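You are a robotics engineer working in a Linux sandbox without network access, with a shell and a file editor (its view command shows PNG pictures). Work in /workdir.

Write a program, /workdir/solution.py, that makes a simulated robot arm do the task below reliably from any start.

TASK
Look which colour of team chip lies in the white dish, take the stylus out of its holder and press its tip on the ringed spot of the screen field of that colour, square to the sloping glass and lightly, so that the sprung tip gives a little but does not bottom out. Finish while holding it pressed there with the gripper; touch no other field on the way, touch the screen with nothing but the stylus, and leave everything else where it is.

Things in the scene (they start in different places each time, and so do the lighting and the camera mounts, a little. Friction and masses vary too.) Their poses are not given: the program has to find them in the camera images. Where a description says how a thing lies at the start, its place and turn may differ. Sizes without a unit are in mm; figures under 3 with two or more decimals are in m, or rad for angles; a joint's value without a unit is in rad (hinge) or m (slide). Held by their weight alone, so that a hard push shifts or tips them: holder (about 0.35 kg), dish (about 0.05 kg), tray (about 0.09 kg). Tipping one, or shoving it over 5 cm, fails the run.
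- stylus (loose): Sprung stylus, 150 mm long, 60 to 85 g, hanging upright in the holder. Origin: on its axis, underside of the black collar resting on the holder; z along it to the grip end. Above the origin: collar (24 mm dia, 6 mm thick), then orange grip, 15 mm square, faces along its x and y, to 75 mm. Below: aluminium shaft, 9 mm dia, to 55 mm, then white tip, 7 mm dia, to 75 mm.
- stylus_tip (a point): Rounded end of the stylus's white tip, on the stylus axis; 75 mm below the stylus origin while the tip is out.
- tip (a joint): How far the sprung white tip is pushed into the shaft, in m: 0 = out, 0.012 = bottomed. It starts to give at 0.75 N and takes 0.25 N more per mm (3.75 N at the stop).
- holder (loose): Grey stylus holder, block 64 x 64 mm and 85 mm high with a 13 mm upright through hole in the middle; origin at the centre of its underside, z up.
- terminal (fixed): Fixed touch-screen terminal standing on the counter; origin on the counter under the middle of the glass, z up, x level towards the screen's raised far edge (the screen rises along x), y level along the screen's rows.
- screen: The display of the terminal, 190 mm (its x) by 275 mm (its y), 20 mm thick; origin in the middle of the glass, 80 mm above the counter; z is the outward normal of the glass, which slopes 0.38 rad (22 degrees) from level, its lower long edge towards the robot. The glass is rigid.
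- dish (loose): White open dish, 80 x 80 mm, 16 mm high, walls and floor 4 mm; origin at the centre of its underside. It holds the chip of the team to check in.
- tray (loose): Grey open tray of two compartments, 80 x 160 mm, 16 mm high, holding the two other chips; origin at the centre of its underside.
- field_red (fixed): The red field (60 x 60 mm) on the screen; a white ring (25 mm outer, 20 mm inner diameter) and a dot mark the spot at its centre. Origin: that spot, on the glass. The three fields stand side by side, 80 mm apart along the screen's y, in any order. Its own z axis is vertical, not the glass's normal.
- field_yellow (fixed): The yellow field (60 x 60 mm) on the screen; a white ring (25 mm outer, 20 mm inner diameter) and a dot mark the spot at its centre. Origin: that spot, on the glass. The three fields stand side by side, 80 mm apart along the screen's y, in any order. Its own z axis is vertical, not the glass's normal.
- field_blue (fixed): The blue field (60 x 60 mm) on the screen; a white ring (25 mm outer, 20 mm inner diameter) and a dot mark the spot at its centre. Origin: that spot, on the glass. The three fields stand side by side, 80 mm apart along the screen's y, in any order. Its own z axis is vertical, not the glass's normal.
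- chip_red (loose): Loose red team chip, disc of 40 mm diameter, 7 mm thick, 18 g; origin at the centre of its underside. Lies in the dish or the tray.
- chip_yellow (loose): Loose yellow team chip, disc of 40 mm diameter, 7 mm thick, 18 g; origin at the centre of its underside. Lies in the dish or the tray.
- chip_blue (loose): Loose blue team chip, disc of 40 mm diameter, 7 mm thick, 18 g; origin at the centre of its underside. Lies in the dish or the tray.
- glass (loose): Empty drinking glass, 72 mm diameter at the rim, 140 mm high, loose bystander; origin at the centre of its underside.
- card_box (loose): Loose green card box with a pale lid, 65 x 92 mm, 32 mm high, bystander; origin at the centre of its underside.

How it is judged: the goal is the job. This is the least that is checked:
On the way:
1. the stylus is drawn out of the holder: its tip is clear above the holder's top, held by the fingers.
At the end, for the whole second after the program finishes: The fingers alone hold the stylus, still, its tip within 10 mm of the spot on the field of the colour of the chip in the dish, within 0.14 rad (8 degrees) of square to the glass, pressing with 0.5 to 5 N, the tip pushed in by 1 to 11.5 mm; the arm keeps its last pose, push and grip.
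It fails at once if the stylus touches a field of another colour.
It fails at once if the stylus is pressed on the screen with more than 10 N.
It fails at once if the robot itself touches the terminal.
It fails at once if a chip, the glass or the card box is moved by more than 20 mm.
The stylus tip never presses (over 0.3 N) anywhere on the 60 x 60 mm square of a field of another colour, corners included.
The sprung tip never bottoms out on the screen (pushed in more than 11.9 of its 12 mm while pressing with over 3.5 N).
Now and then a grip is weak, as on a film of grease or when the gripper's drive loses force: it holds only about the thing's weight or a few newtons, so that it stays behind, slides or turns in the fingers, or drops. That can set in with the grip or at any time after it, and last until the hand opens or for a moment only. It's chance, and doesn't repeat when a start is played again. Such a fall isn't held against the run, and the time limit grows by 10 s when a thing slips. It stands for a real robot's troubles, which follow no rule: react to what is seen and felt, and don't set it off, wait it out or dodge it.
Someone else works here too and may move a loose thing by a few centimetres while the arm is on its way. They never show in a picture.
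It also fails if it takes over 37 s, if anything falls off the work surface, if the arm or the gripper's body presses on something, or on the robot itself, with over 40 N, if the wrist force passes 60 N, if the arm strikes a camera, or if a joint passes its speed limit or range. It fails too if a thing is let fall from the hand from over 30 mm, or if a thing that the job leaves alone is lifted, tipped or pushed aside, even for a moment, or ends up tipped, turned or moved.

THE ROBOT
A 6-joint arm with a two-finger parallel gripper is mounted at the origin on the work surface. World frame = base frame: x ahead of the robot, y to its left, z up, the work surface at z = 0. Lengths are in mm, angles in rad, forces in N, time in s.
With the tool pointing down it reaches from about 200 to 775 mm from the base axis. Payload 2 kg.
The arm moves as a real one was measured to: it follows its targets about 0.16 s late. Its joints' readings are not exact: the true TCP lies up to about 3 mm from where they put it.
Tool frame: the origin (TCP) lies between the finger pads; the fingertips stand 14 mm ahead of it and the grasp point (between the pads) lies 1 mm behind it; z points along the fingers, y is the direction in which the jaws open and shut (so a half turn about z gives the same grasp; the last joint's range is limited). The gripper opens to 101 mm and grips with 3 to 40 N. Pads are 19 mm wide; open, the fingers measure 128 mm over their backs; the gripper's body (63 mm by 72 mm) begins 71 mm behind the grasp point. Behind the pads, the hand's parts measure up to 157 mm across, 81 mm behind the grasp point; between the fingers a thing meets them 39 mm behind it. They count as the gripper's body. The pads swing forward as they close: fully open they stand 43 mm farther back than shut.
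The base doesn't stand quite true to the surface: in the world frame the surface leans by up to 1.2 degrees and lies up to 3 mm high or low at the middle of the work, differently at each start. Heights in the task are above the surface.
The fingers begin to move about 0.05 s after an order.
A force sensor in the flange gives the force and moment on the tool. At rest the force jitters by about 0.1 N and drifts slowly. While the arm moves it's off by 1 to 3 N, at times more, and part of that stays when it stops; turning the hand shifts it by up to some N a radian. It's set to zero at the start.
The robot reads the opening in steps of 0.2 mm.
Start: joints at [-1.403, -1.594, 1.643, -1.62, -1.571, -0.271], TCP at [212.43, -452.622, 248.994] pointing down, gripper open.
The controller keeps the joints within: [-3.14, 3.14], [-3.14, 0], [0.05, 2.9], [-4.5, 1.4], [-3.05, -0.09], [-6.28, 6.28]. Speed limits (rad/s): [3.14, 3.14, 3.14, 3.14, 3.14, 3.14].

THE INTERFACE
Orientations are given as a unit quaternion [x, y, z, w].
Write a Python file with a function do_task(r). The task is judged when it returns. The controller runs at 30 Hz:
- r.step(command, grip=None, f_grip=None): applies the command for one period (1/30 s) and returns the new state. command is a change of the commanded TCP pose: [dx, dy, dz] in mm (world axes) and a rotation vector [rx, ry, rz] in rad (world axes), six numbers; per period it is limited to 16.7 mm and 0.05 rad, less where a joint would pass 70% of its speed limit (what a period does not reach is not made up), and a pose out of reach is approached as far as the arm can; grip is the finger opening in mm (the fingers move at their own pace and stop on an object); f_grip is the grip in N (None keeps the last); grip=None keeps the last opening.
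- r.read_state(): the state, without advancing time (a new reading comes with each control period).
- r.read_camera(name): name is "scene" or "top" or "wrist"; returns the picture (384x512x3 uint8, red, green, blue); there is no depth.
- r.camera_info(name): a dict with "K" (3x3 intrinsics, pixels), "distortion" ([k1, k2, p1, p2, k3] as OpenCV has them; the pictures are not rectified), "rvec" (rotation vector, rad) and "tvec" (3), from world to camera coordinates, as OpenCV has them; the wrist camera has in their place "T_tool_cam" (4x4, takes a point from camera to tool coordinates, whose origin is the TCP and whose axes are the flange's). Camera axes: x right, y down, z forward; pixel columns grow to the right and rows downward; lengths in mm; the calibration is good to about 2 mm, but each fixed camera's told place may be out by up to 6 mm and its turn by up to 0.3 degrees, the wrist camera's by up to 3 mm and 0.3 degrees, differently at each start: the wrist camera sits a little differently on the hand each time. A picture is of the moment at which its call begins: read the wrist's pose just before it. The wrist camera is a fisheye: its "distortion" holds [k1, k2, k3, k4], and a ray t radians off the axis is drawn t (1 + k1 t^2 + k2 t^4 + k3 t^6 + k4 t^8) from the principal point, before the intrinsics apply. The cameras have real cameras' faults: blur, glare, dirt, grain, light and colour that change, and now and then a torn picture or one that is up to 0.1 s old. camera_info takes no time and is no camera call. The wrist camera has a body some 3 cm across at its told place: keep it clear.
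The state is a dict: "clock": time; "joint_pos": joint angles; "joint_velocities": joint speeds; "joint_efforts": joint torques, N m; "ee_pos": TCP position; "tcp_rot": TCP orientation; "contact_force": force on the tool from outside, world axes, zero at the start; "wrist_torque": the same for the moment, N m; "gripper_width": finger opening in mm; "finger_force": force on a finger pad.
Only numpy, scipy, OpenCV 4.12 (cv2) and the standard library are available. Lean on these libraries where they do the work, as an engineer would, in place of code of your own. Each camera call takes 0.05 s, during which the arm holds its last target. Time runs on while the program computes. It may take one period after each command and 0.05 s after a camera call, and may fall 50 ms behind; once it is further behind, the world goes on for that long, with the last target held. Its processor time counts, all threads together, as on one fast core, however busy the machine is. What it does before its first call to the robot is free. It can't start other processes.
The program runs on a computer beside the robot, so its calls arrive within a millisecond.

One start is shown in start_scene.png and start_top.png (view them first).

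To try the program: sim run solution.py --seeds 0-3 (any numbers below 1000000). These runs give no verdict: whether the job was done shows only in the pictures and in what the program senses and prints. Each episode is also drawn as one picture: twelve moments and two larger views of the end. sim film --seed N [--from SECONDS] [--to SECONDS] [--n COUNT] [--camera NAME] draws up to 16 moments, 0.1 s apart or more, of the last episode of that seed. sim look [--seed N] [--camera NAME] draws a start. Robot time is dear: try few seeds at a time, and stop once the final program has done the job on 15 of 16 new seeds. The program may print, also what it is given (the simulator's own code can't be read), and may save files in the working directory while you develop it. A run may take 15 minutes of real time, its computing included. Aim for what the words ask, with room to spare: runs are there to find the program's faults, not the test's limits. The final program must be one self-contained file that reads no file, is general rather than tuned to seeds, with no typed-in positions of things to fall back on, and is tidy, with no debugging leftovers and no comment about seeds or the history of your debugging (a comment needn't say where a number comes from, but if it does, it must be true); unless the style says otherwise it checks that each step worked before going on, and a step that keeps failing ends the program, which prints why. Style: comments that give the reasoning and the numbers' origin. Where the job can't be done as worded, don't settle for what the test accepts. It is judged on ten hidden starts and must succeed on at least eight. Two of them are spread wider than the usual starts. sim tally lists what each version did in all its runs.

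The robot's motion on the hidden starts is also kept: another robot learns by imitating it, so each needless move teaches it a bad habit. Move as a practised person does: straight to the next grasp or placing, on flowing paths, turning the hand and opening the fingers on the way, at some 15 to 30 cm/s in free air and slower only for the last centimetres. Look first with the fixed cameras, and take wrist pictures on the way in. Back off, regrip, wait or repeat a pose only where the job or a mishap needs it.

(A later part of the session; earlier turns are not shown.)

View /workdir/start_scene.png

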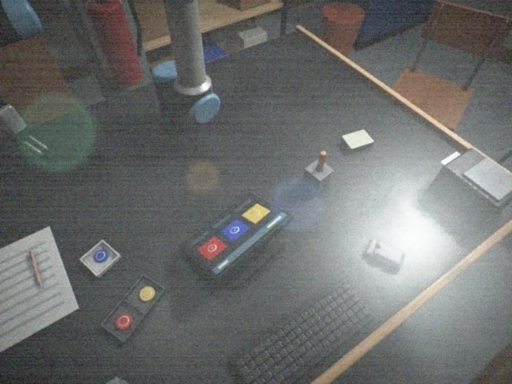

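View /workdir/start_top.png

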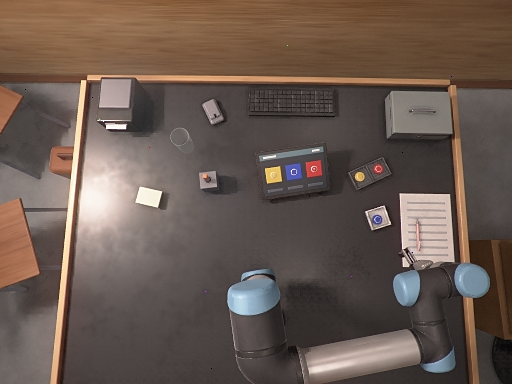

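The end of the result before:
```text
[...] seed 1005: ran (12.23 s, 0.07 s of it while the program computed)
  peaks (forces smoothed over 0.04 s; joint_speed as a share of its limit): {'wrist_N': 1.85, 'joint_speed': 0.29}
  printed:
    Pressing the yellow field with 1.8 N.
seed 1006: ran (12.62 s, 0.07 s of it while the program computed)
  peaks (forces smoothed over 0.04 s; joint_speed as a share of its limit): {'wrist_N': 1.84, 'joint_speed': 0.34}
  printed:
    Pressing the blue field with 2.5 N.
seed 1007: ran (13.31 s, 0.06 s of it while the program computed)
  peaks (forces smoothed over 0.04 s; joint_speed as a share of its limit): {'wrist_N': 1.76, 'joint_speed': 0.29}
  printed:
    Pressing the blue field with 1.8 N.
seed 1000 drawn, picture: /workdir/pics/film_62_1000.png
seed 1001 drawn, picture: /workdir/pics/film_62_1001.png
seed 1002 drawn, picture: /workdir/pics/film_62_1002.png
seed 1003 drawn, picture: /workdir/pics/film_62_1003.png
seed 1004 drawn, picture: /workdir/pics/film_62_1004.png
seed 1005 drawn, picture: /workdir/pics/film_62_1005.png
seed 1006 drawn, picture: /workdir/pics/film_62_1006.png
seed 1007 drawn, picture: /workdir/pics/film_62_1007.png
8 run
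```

```bash
cd /workdir; cat > fe.py <<'E'
import cv2,numpy as np,re,sys
T=[]
for s,f in re.findall(r'seed (\d+) drawn, picture: (\S+)',open(sys.argv[1]).read()):
    im=cv2.imread(f); w=cv2.resize(im[675+185:675+265,265:345],(360,360),interpolation=2); t=cv2.resize(im[675+90:675+330,700:1140],(660,360),interpolation=2)
    T.append(cv2.putText(np.hstack([w,t]),s,(5,25),0,.8,(0,255,0),2))
cv2.imwrite('d/z.png',np.vstack([np.hstack(T[i:i+2]) for i in range(0,len(T),2)]))
E
python3 fe.py f1.log
```

View /workdir/d/z.png

View /workdir/pics/film_62_1000.png

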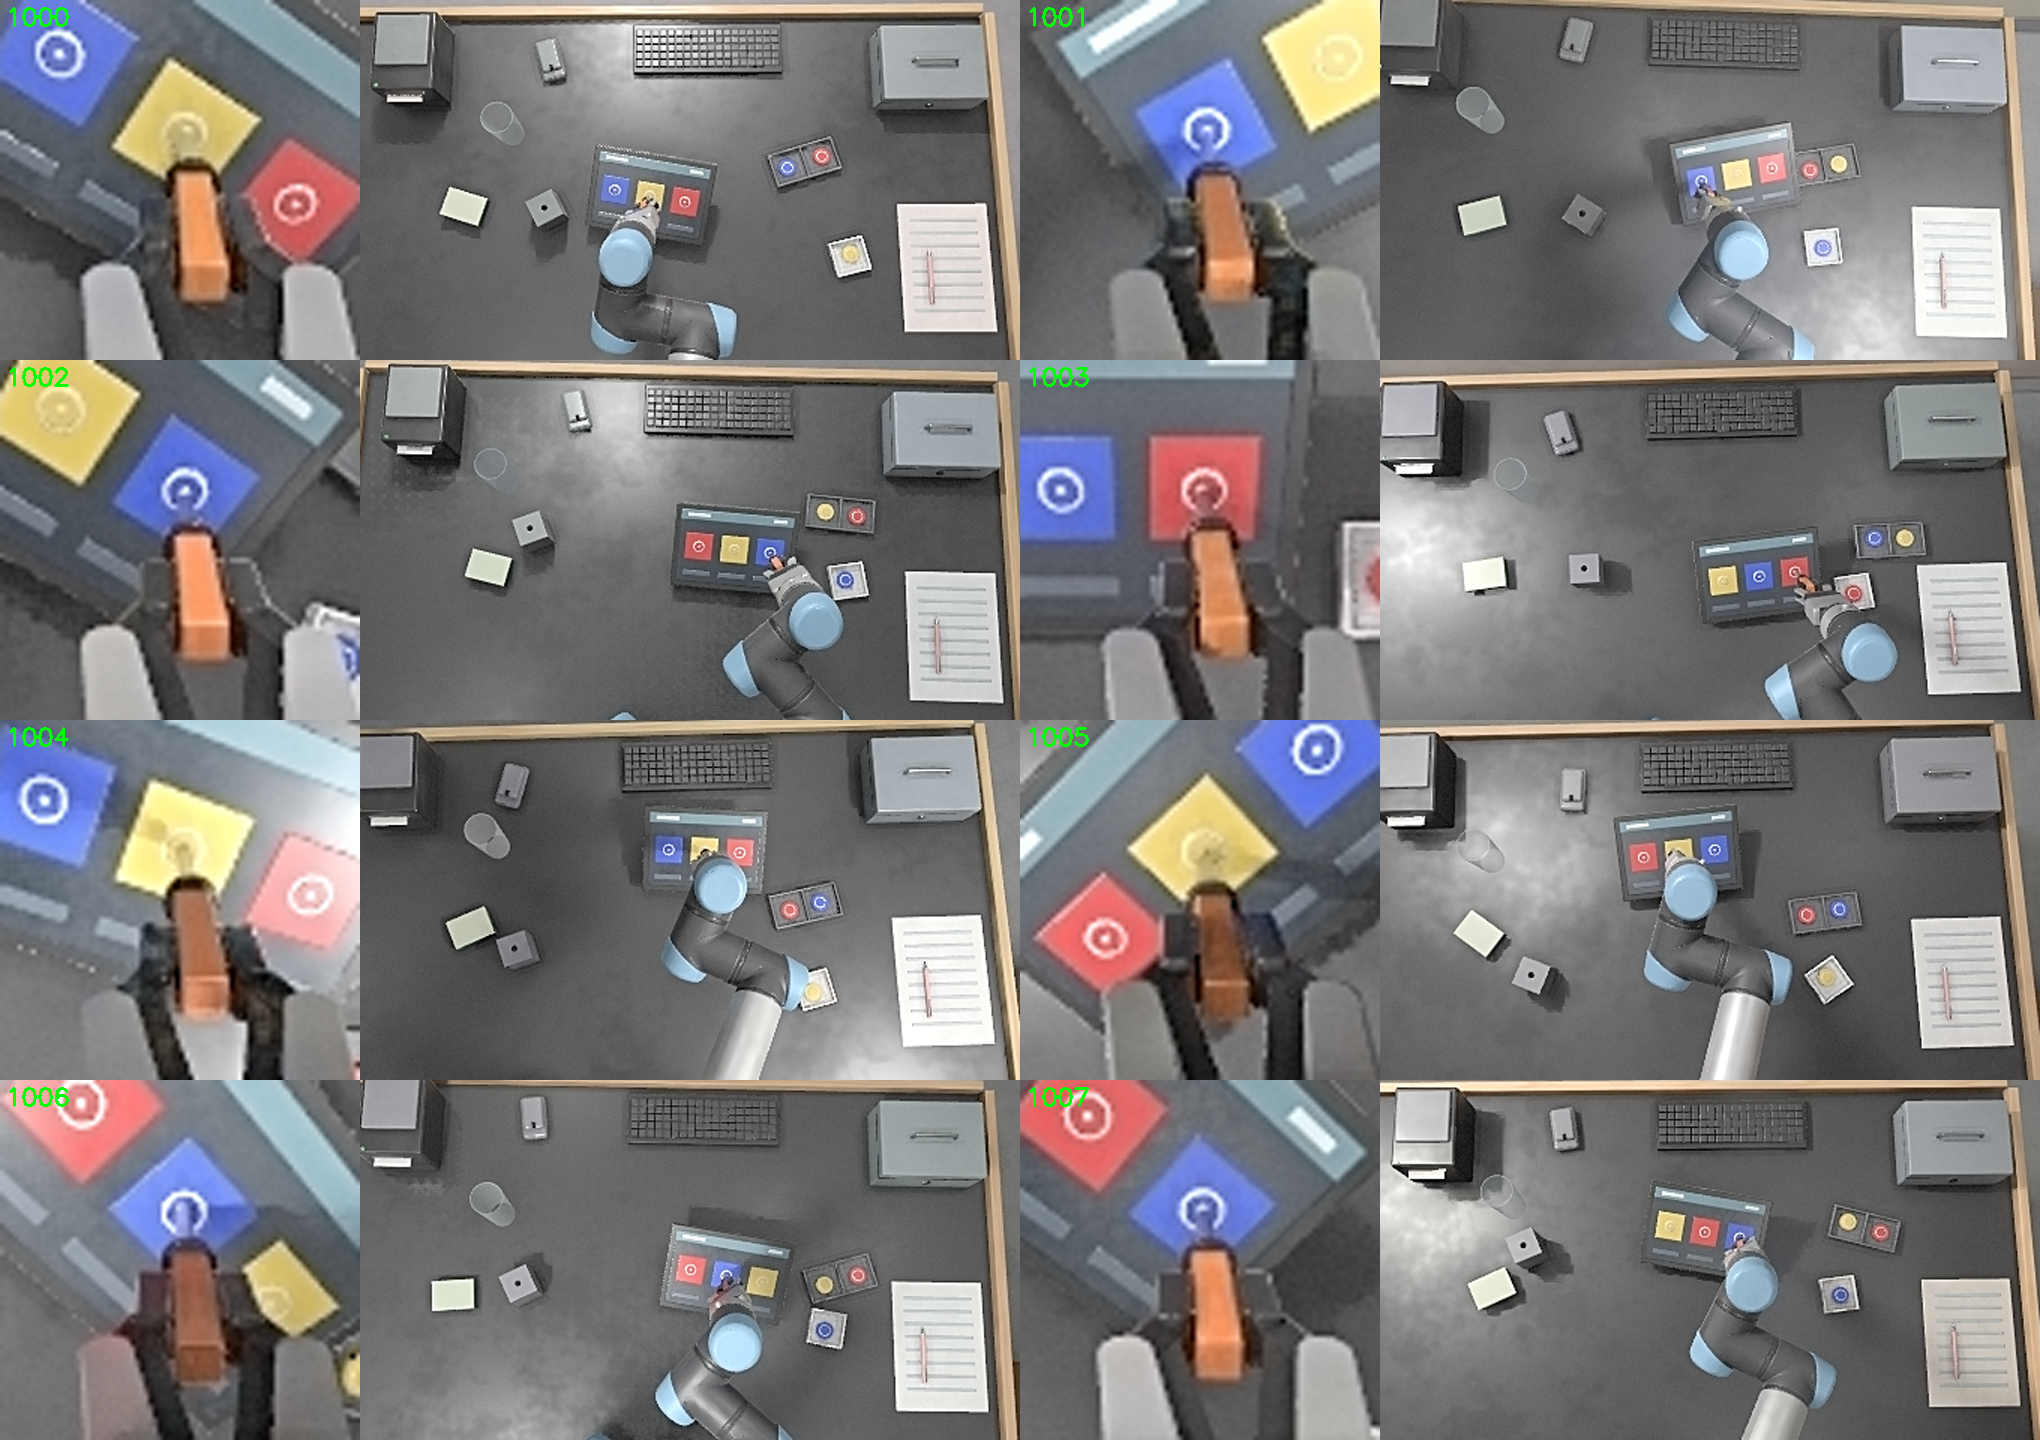

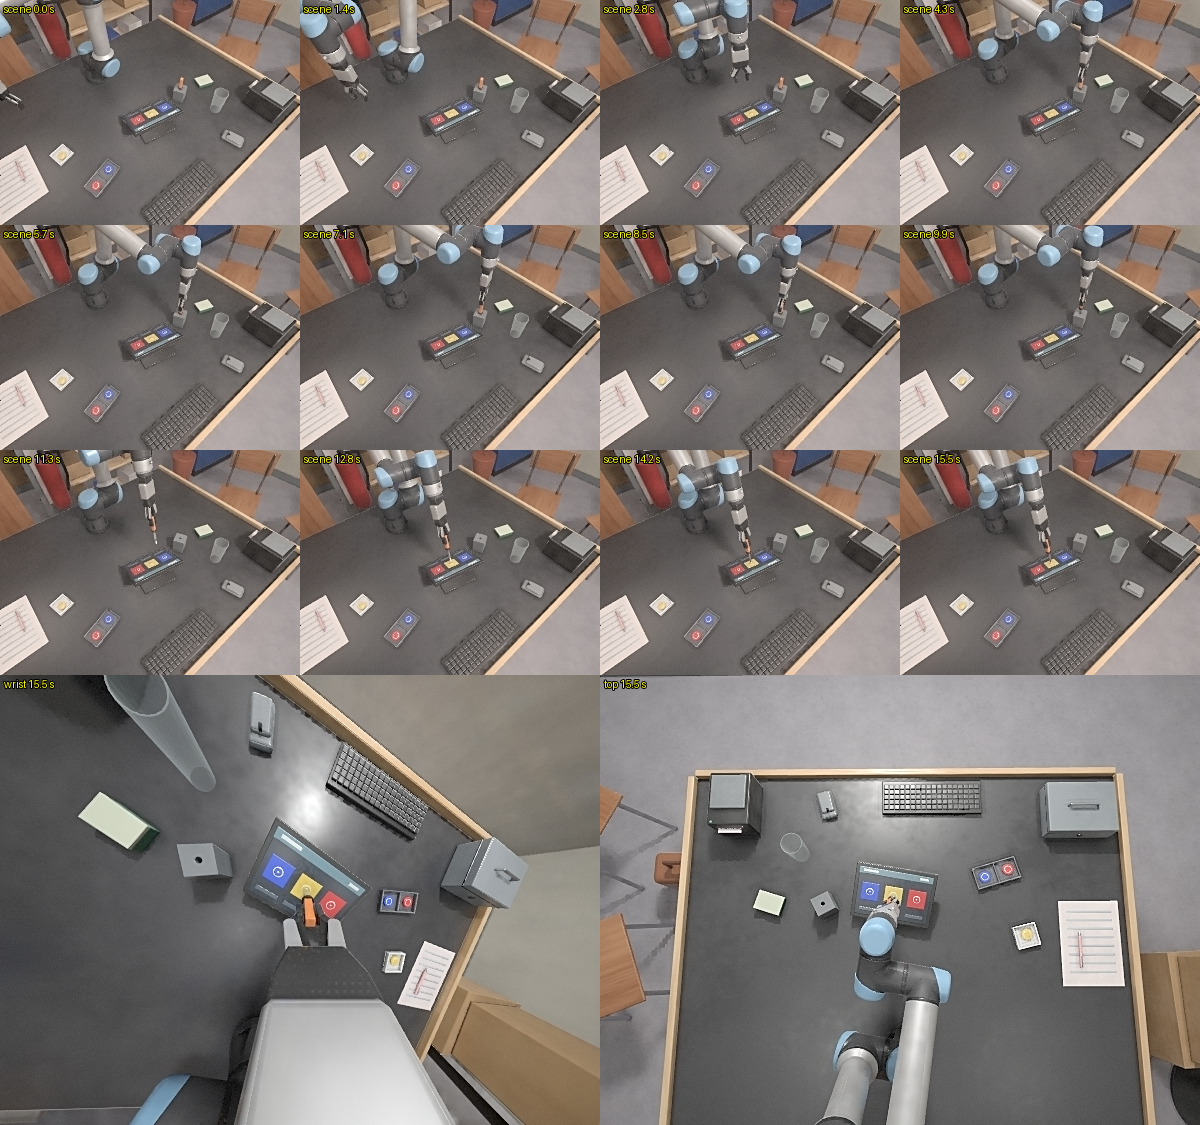

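```bash
cd /workdir; sim run solution.py --seeds 1008-1015 > f2.log; grep -v drawn f2.log; python3 fe.py f2.log; sim tally | tail -8
```

View /workdir/d/z.png

```text
seed 1008: ran (12.22 s, 0.07 s of it while the program computed)
  peaks (forces smoothed over 0.04 s; joint_speed as a share of its limit): {'wrist_N': 1.86, 'joint_speed': 0.27}
  printed:
    The stylus has slipped in the fingers.
    Pressing the blue field with 2.4 N.
seed 1009: ran (12.57 s, 0.07 s of it while the program computed)
  peaks (forces smoothed over 0.04 s; joint_speed as a share of its limit): {'wrist_N': 2.16, 'joint_speed': 0.28}
  printed:
    Pressing the yellow field with 2.4 N.
seed 1010: ran (12.2 s, 0.08 s of it while the program computed)
  peaks (forces smoothed over 0.04 s; joint_speed as a share of its limit): {'wrist_N': 2.05, 'joint_speed': 0.27}
  printed:
    Pressing the yellow field with 2.2 N.
seed 1011: ran (11.68 s, 0.07 s of it while the program computed)
  peaks (forces smoothed over 0.04 s; joint_speed as a share of its limit): {'wrist_N': 1.82, 'joint_speed': 0.25}
  printed:
    Pressing the yellow field with 2.2 N.
seed 1012: ran (12.32 s)
  peaks (forces smoothed over 0.04 s; joint_speed as a share of its limit): {'wrist_N': 2.28, 'joint_speed': 0.23}
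  printed:
    Pressing the blue field with 2.1 N.
seed 1013: ran (11.92 s, 0.05 s of it while the program computed)
  peaks (forces smoothed over 0.04 s; joint_speed as a share of its limit): {'wrist_N': 1.74, 'joint_speed': 0.25}
  printed:
    Pressing the yellow field with 2.4 N.
seed 1014: ran (11.41 s, 0.06 s of it while the program computed)
  peaks (forces smoothed over 0.04 s; joint_speed as a share of its limit): {'wrist_N': 2.23, 'joint_speed': 0.3}
  printed:
    Pressing the yellow field with 2.1 N.
seed 1015: ran (12.05 s, 0.07 s of it while the program computed)
  peaks (forces smoothed over 0.04 s; joint_speed as a share of its limit): {'wrist_N': 1.89, 'joint_speed': 0.35}
  printed:
    Pressing the blue field with 2.7 N.
8 run
version 4, run.py: 10 runs, on seeds 12-21; peak wrist force 2 N, highest fall 0 mm, largest shift of a thing to be left alone 0 mm
version 5, run.py: 4 runs, on seeds 12-15; peak wrist force 2 N, highest fall 129 mm, largest shift of a thing to be left alone 0 mm
version 6, run.py: 6 runs, on seeds 12-17; peak wrist force 3 N, highest fall 137 mm, largest shift of a thing to be left alone 0 mm
version 7, run.py: 5 runs, on seeds 12-16; peak wrist force 6 N, highest fall 137 mm, largest shift of a thing to be left alone 0 mm
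version 8, run.py: 4 runs, on seeds 12-13,16-17; peak wrist force 5 N, highest fall 132 mm, largest shift of a thing to be left alone 0 mm
version 9, run.py: 3 runs, on seeds 12,17,19; peak wrist force 30 N, highest fall 36 mm, largest shift of a thing to be left alone 0 mm
version 10, run.py: 4 runs, on seeds 12-13,17,19; peak wrist force 5 N, highest fall 119 mm, largest shift of a thing to be left alone 0 mm
version 11, solution.py as it stands: 16 runs, on seeds 1000-1015; peak wrist force 4 N, highest fall 0 mm, largest shift of a thing to be left alone 0 mm
```

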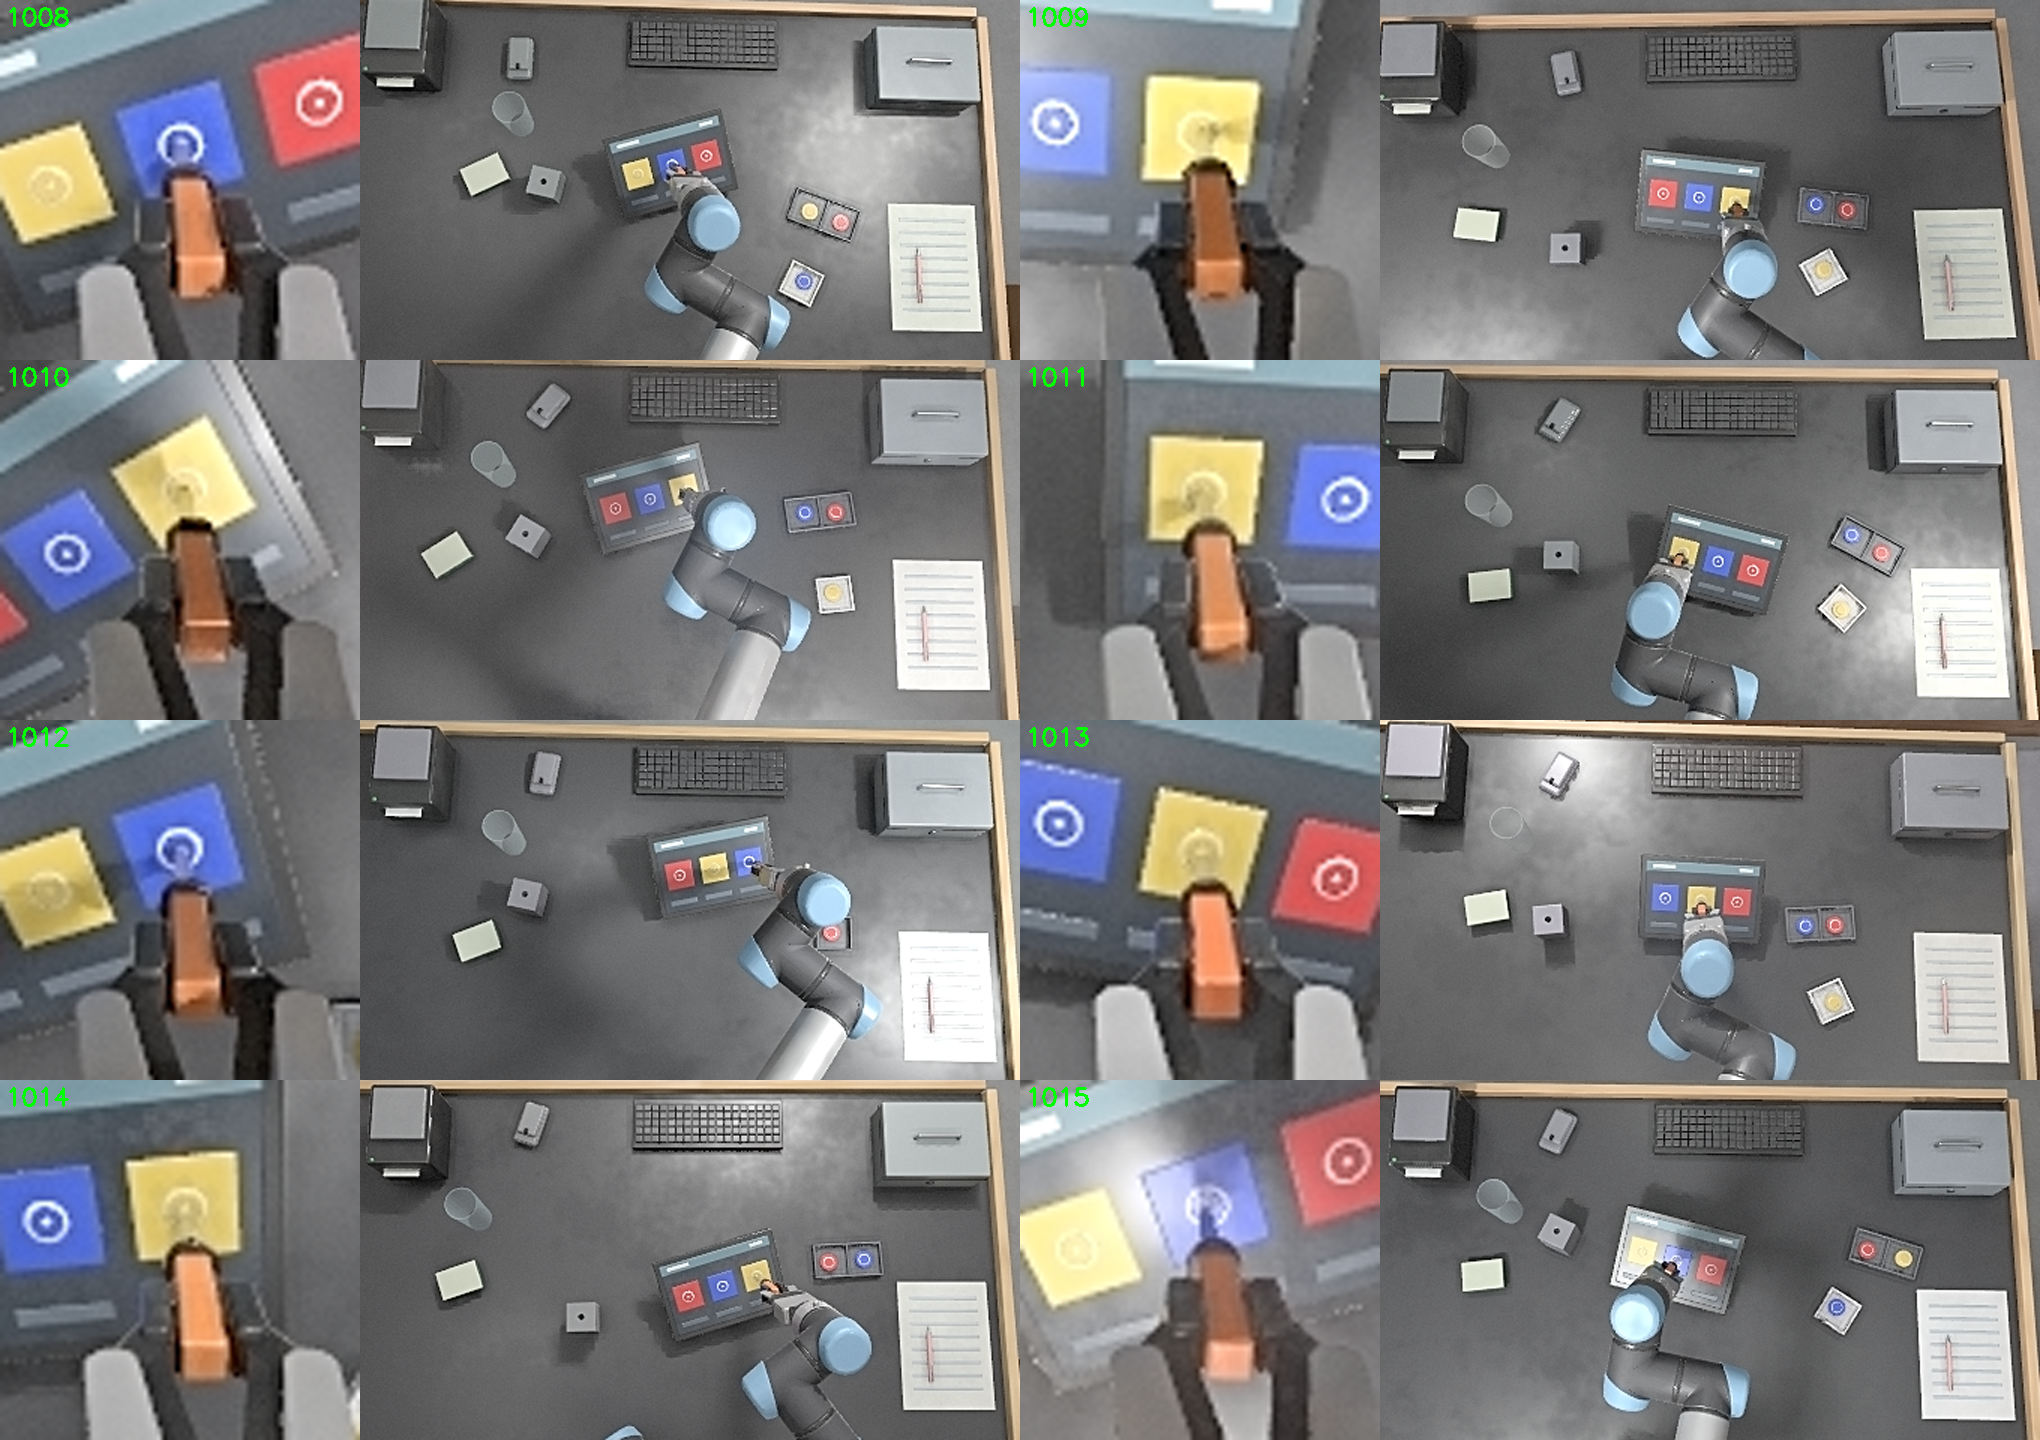

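```bash
cd /workdir; p=$(sim look --seed 1012 --camera top | awk '{print $2}'); cp $p d/z.png; grep -nEi "dbg|seed|todo|open\(|pickle" solution.py; grep -n "#" solution.py | sed -n '25,200p' | cut -c1-150; wc -l solution.py
```

View /workdir/d/z.png

```text
365:GOOD_FIT = 0.7  # a grip in plain view scores about 0.9
375:    # An edge counts if it lies where a side of the square would, given its direction.
398:        self.turns = 0j  # its turn about the vertical, as a weighted sum of phasors
419:        if moved:  # one odd picture may be torn; two that agree mean that it really is elsewhere
426:        self.turns += phasor / np.linalg.norm(point - snapshot.world.centre) ** 4  # close views tell most
427:        # Rays from the side and from above also fix the height, which the counter's lean leaves in doubt.
453:        if quality < 0.85 or np.linalg.norm(xy - self.end[:2]) > 3:  # someone may have moved the holder
493:        if strength < 35:  # a fallen stylus scores over 60, other things under 30
529:        # Held at a slant, the grip lies across the camera's view, where a change of its pitch does not show.
533:        # The jaws have centred the stylus.  Seeing where it sits also cancels the camera's own offset.
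537:            self.bias = self._fit(snapshot, [q], self.spreads)[0] - q  # what the fit makes of no slip at all
577:        balls = np.array([self._on_axis(pitch, STYLUS_LENGTH - 3.5) for pitch in pitches])  # 7 mm rounded end
579:        rims = balls + 4.5 * unit(np.cross(sideways, balls - view.centre))  # its radius and a little bloom
601:        if quality < 0.9 or self._differ(q - self.bias, self.q):  # it may have gone further than the fit can follow
608:        self.seen = quality > GOOD_FIT and -12 < q[2] < 50  # neither unclear nor beyond the fingertips
619:        if self.slipped:  # from now on the pictures are all there is to go by
622:        clear = np.linalg.norm(rings - snapshot.tool.project(self.tip), axis=1).min() > 28  # a ring is white too
630:# ---------------------------------------------------------------- the arm
634:LAG = 0.16  # the arm follows its targets this late
652:        def run(t, ramp):  # distance covered by a speed that rises to 1 as a smoothstep
667:        self.target_pos, self.target_rot = self.pos, self.rot  # as last commanded
722:            # Stay inside the controller's limits for a period, so that it drops nothing.
741:            if np.linalg.norm(self.state["contact_force"]) > 20:  # twice what the sensor's offset reaches
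743:            # The controller has dropped some of the way, near a joint's limit of speed: make it up.
768:# ---------------------------------------------------------------- the job
770:GRIP_DEPTH = 27.0  # of the grip's end behind the TCP; it would meet the hand at 40
772:HOVER = 85.0  # above the grasp, which puts the fingertips over 40 mm above the stylus
773:OPENING = 42.0  # 10 mm of play around the grip's diagonal, yet slim beside the neighbours
775:CARRY_HEIGHT = 160.0  # of the tip; the drinking glass is the tallest thing, at 140 mm
776:PRESS_FORCE = TIP_PRELOAD + 5.5 * TIP_RATE  # 5.5 mm is near the middle of the 1 to 11.5 mm allowed
777:PRESS_SPEED = 20.0  # in its 0.16 s of lag the arm goes on by 3 mm
778:PRESS_START = 16.0  # gaps between which the tip creeps; it meets the glass up to 8 mm later than the cameras say
798:        self.standing = self.lying = self.held = None  # the stylus: in the holder, fallen, in the fingers
836:    # ---- taking the stylus
849:        if np.linalg.norm(arm.pos[:2] - stylus.end[:2]) < 10:  # already there, after a slip
863:                if descending:  # get the fingertips clear of the grip before following it
869:            if stylus.confirmed and abs(stylus.yaw_near(yaw) - yaw) > 0.06:  # less is not worth a turn
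890:        if arm.state["gripper_width"] > 1.6 * GRIP_SIDE:  # more than the grip's diagonal
903:        # The carry may be ordered 5 mm early: by the time the arm follows, the tip is over 20 mm higher.
907:            if failing and self.tip[2] < self.mouth[2] - 20:  # still time to stop with the tip in the hole
939:    # ---- pressing
947:        if abs(self.held.pitch - self.held.gripped[3]) > 0.4:  # all of the slope: it hangs loose
964:        if self.lying:  # so wide a turn of the hand must have ended before the glass comes near
983:        # The zero shifts with every turn and fast move, so it is taken here, in the free part of the creep.
984:        # Single readings scatter by 0.4 N; four in a row that average 1.05 N are the spring.
1014:            if not self.on_spot():  # it has turned in the fingers: come in again, from where the tip shows
1019:            elif abs(force - PRESS_FORCE) > 0.6:  # the spring's range leaves 1.1 N below and 1.5 N above
1028:    # ---- mishaps
1059:        # If it has stayed in its seat, lowering the shut fingers would only ram it.
1069:            if arm.strokes:  # seated sooner than expected
1090:        # If it misses the hole, the tip's spring takes up this stroke, and the picture or the sensor tells.
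1108:            arm.tick(6)  # it may still be rolling
1117:            if attempt == 0:  # the arm may be in the way of all three cameras
1124:        # The hand as a row of balls, sized generously for the part-open fingers, the body and the flange.
1143:            # The pads' lowest corner, 14 mm ahead of the TCP and 9.5 mm aside, stays 2.5 mm above the counter.
1159:        for height in (60, 12):  # down in two stages, each aimed by the pictures of the one before
1172:            if self.force(UP, 1) - zero > 4:  # the counter lies higher than it looked
1181:        arm.grip_force = FIRMEST_GRIP  # only a corner of each pad holds it
1182:        # With the camera up the slope the hand ends nearest to upright; failing that, it leans to one side.
1199 solution.py
```

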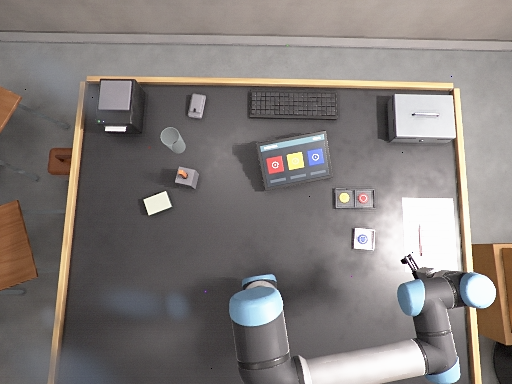

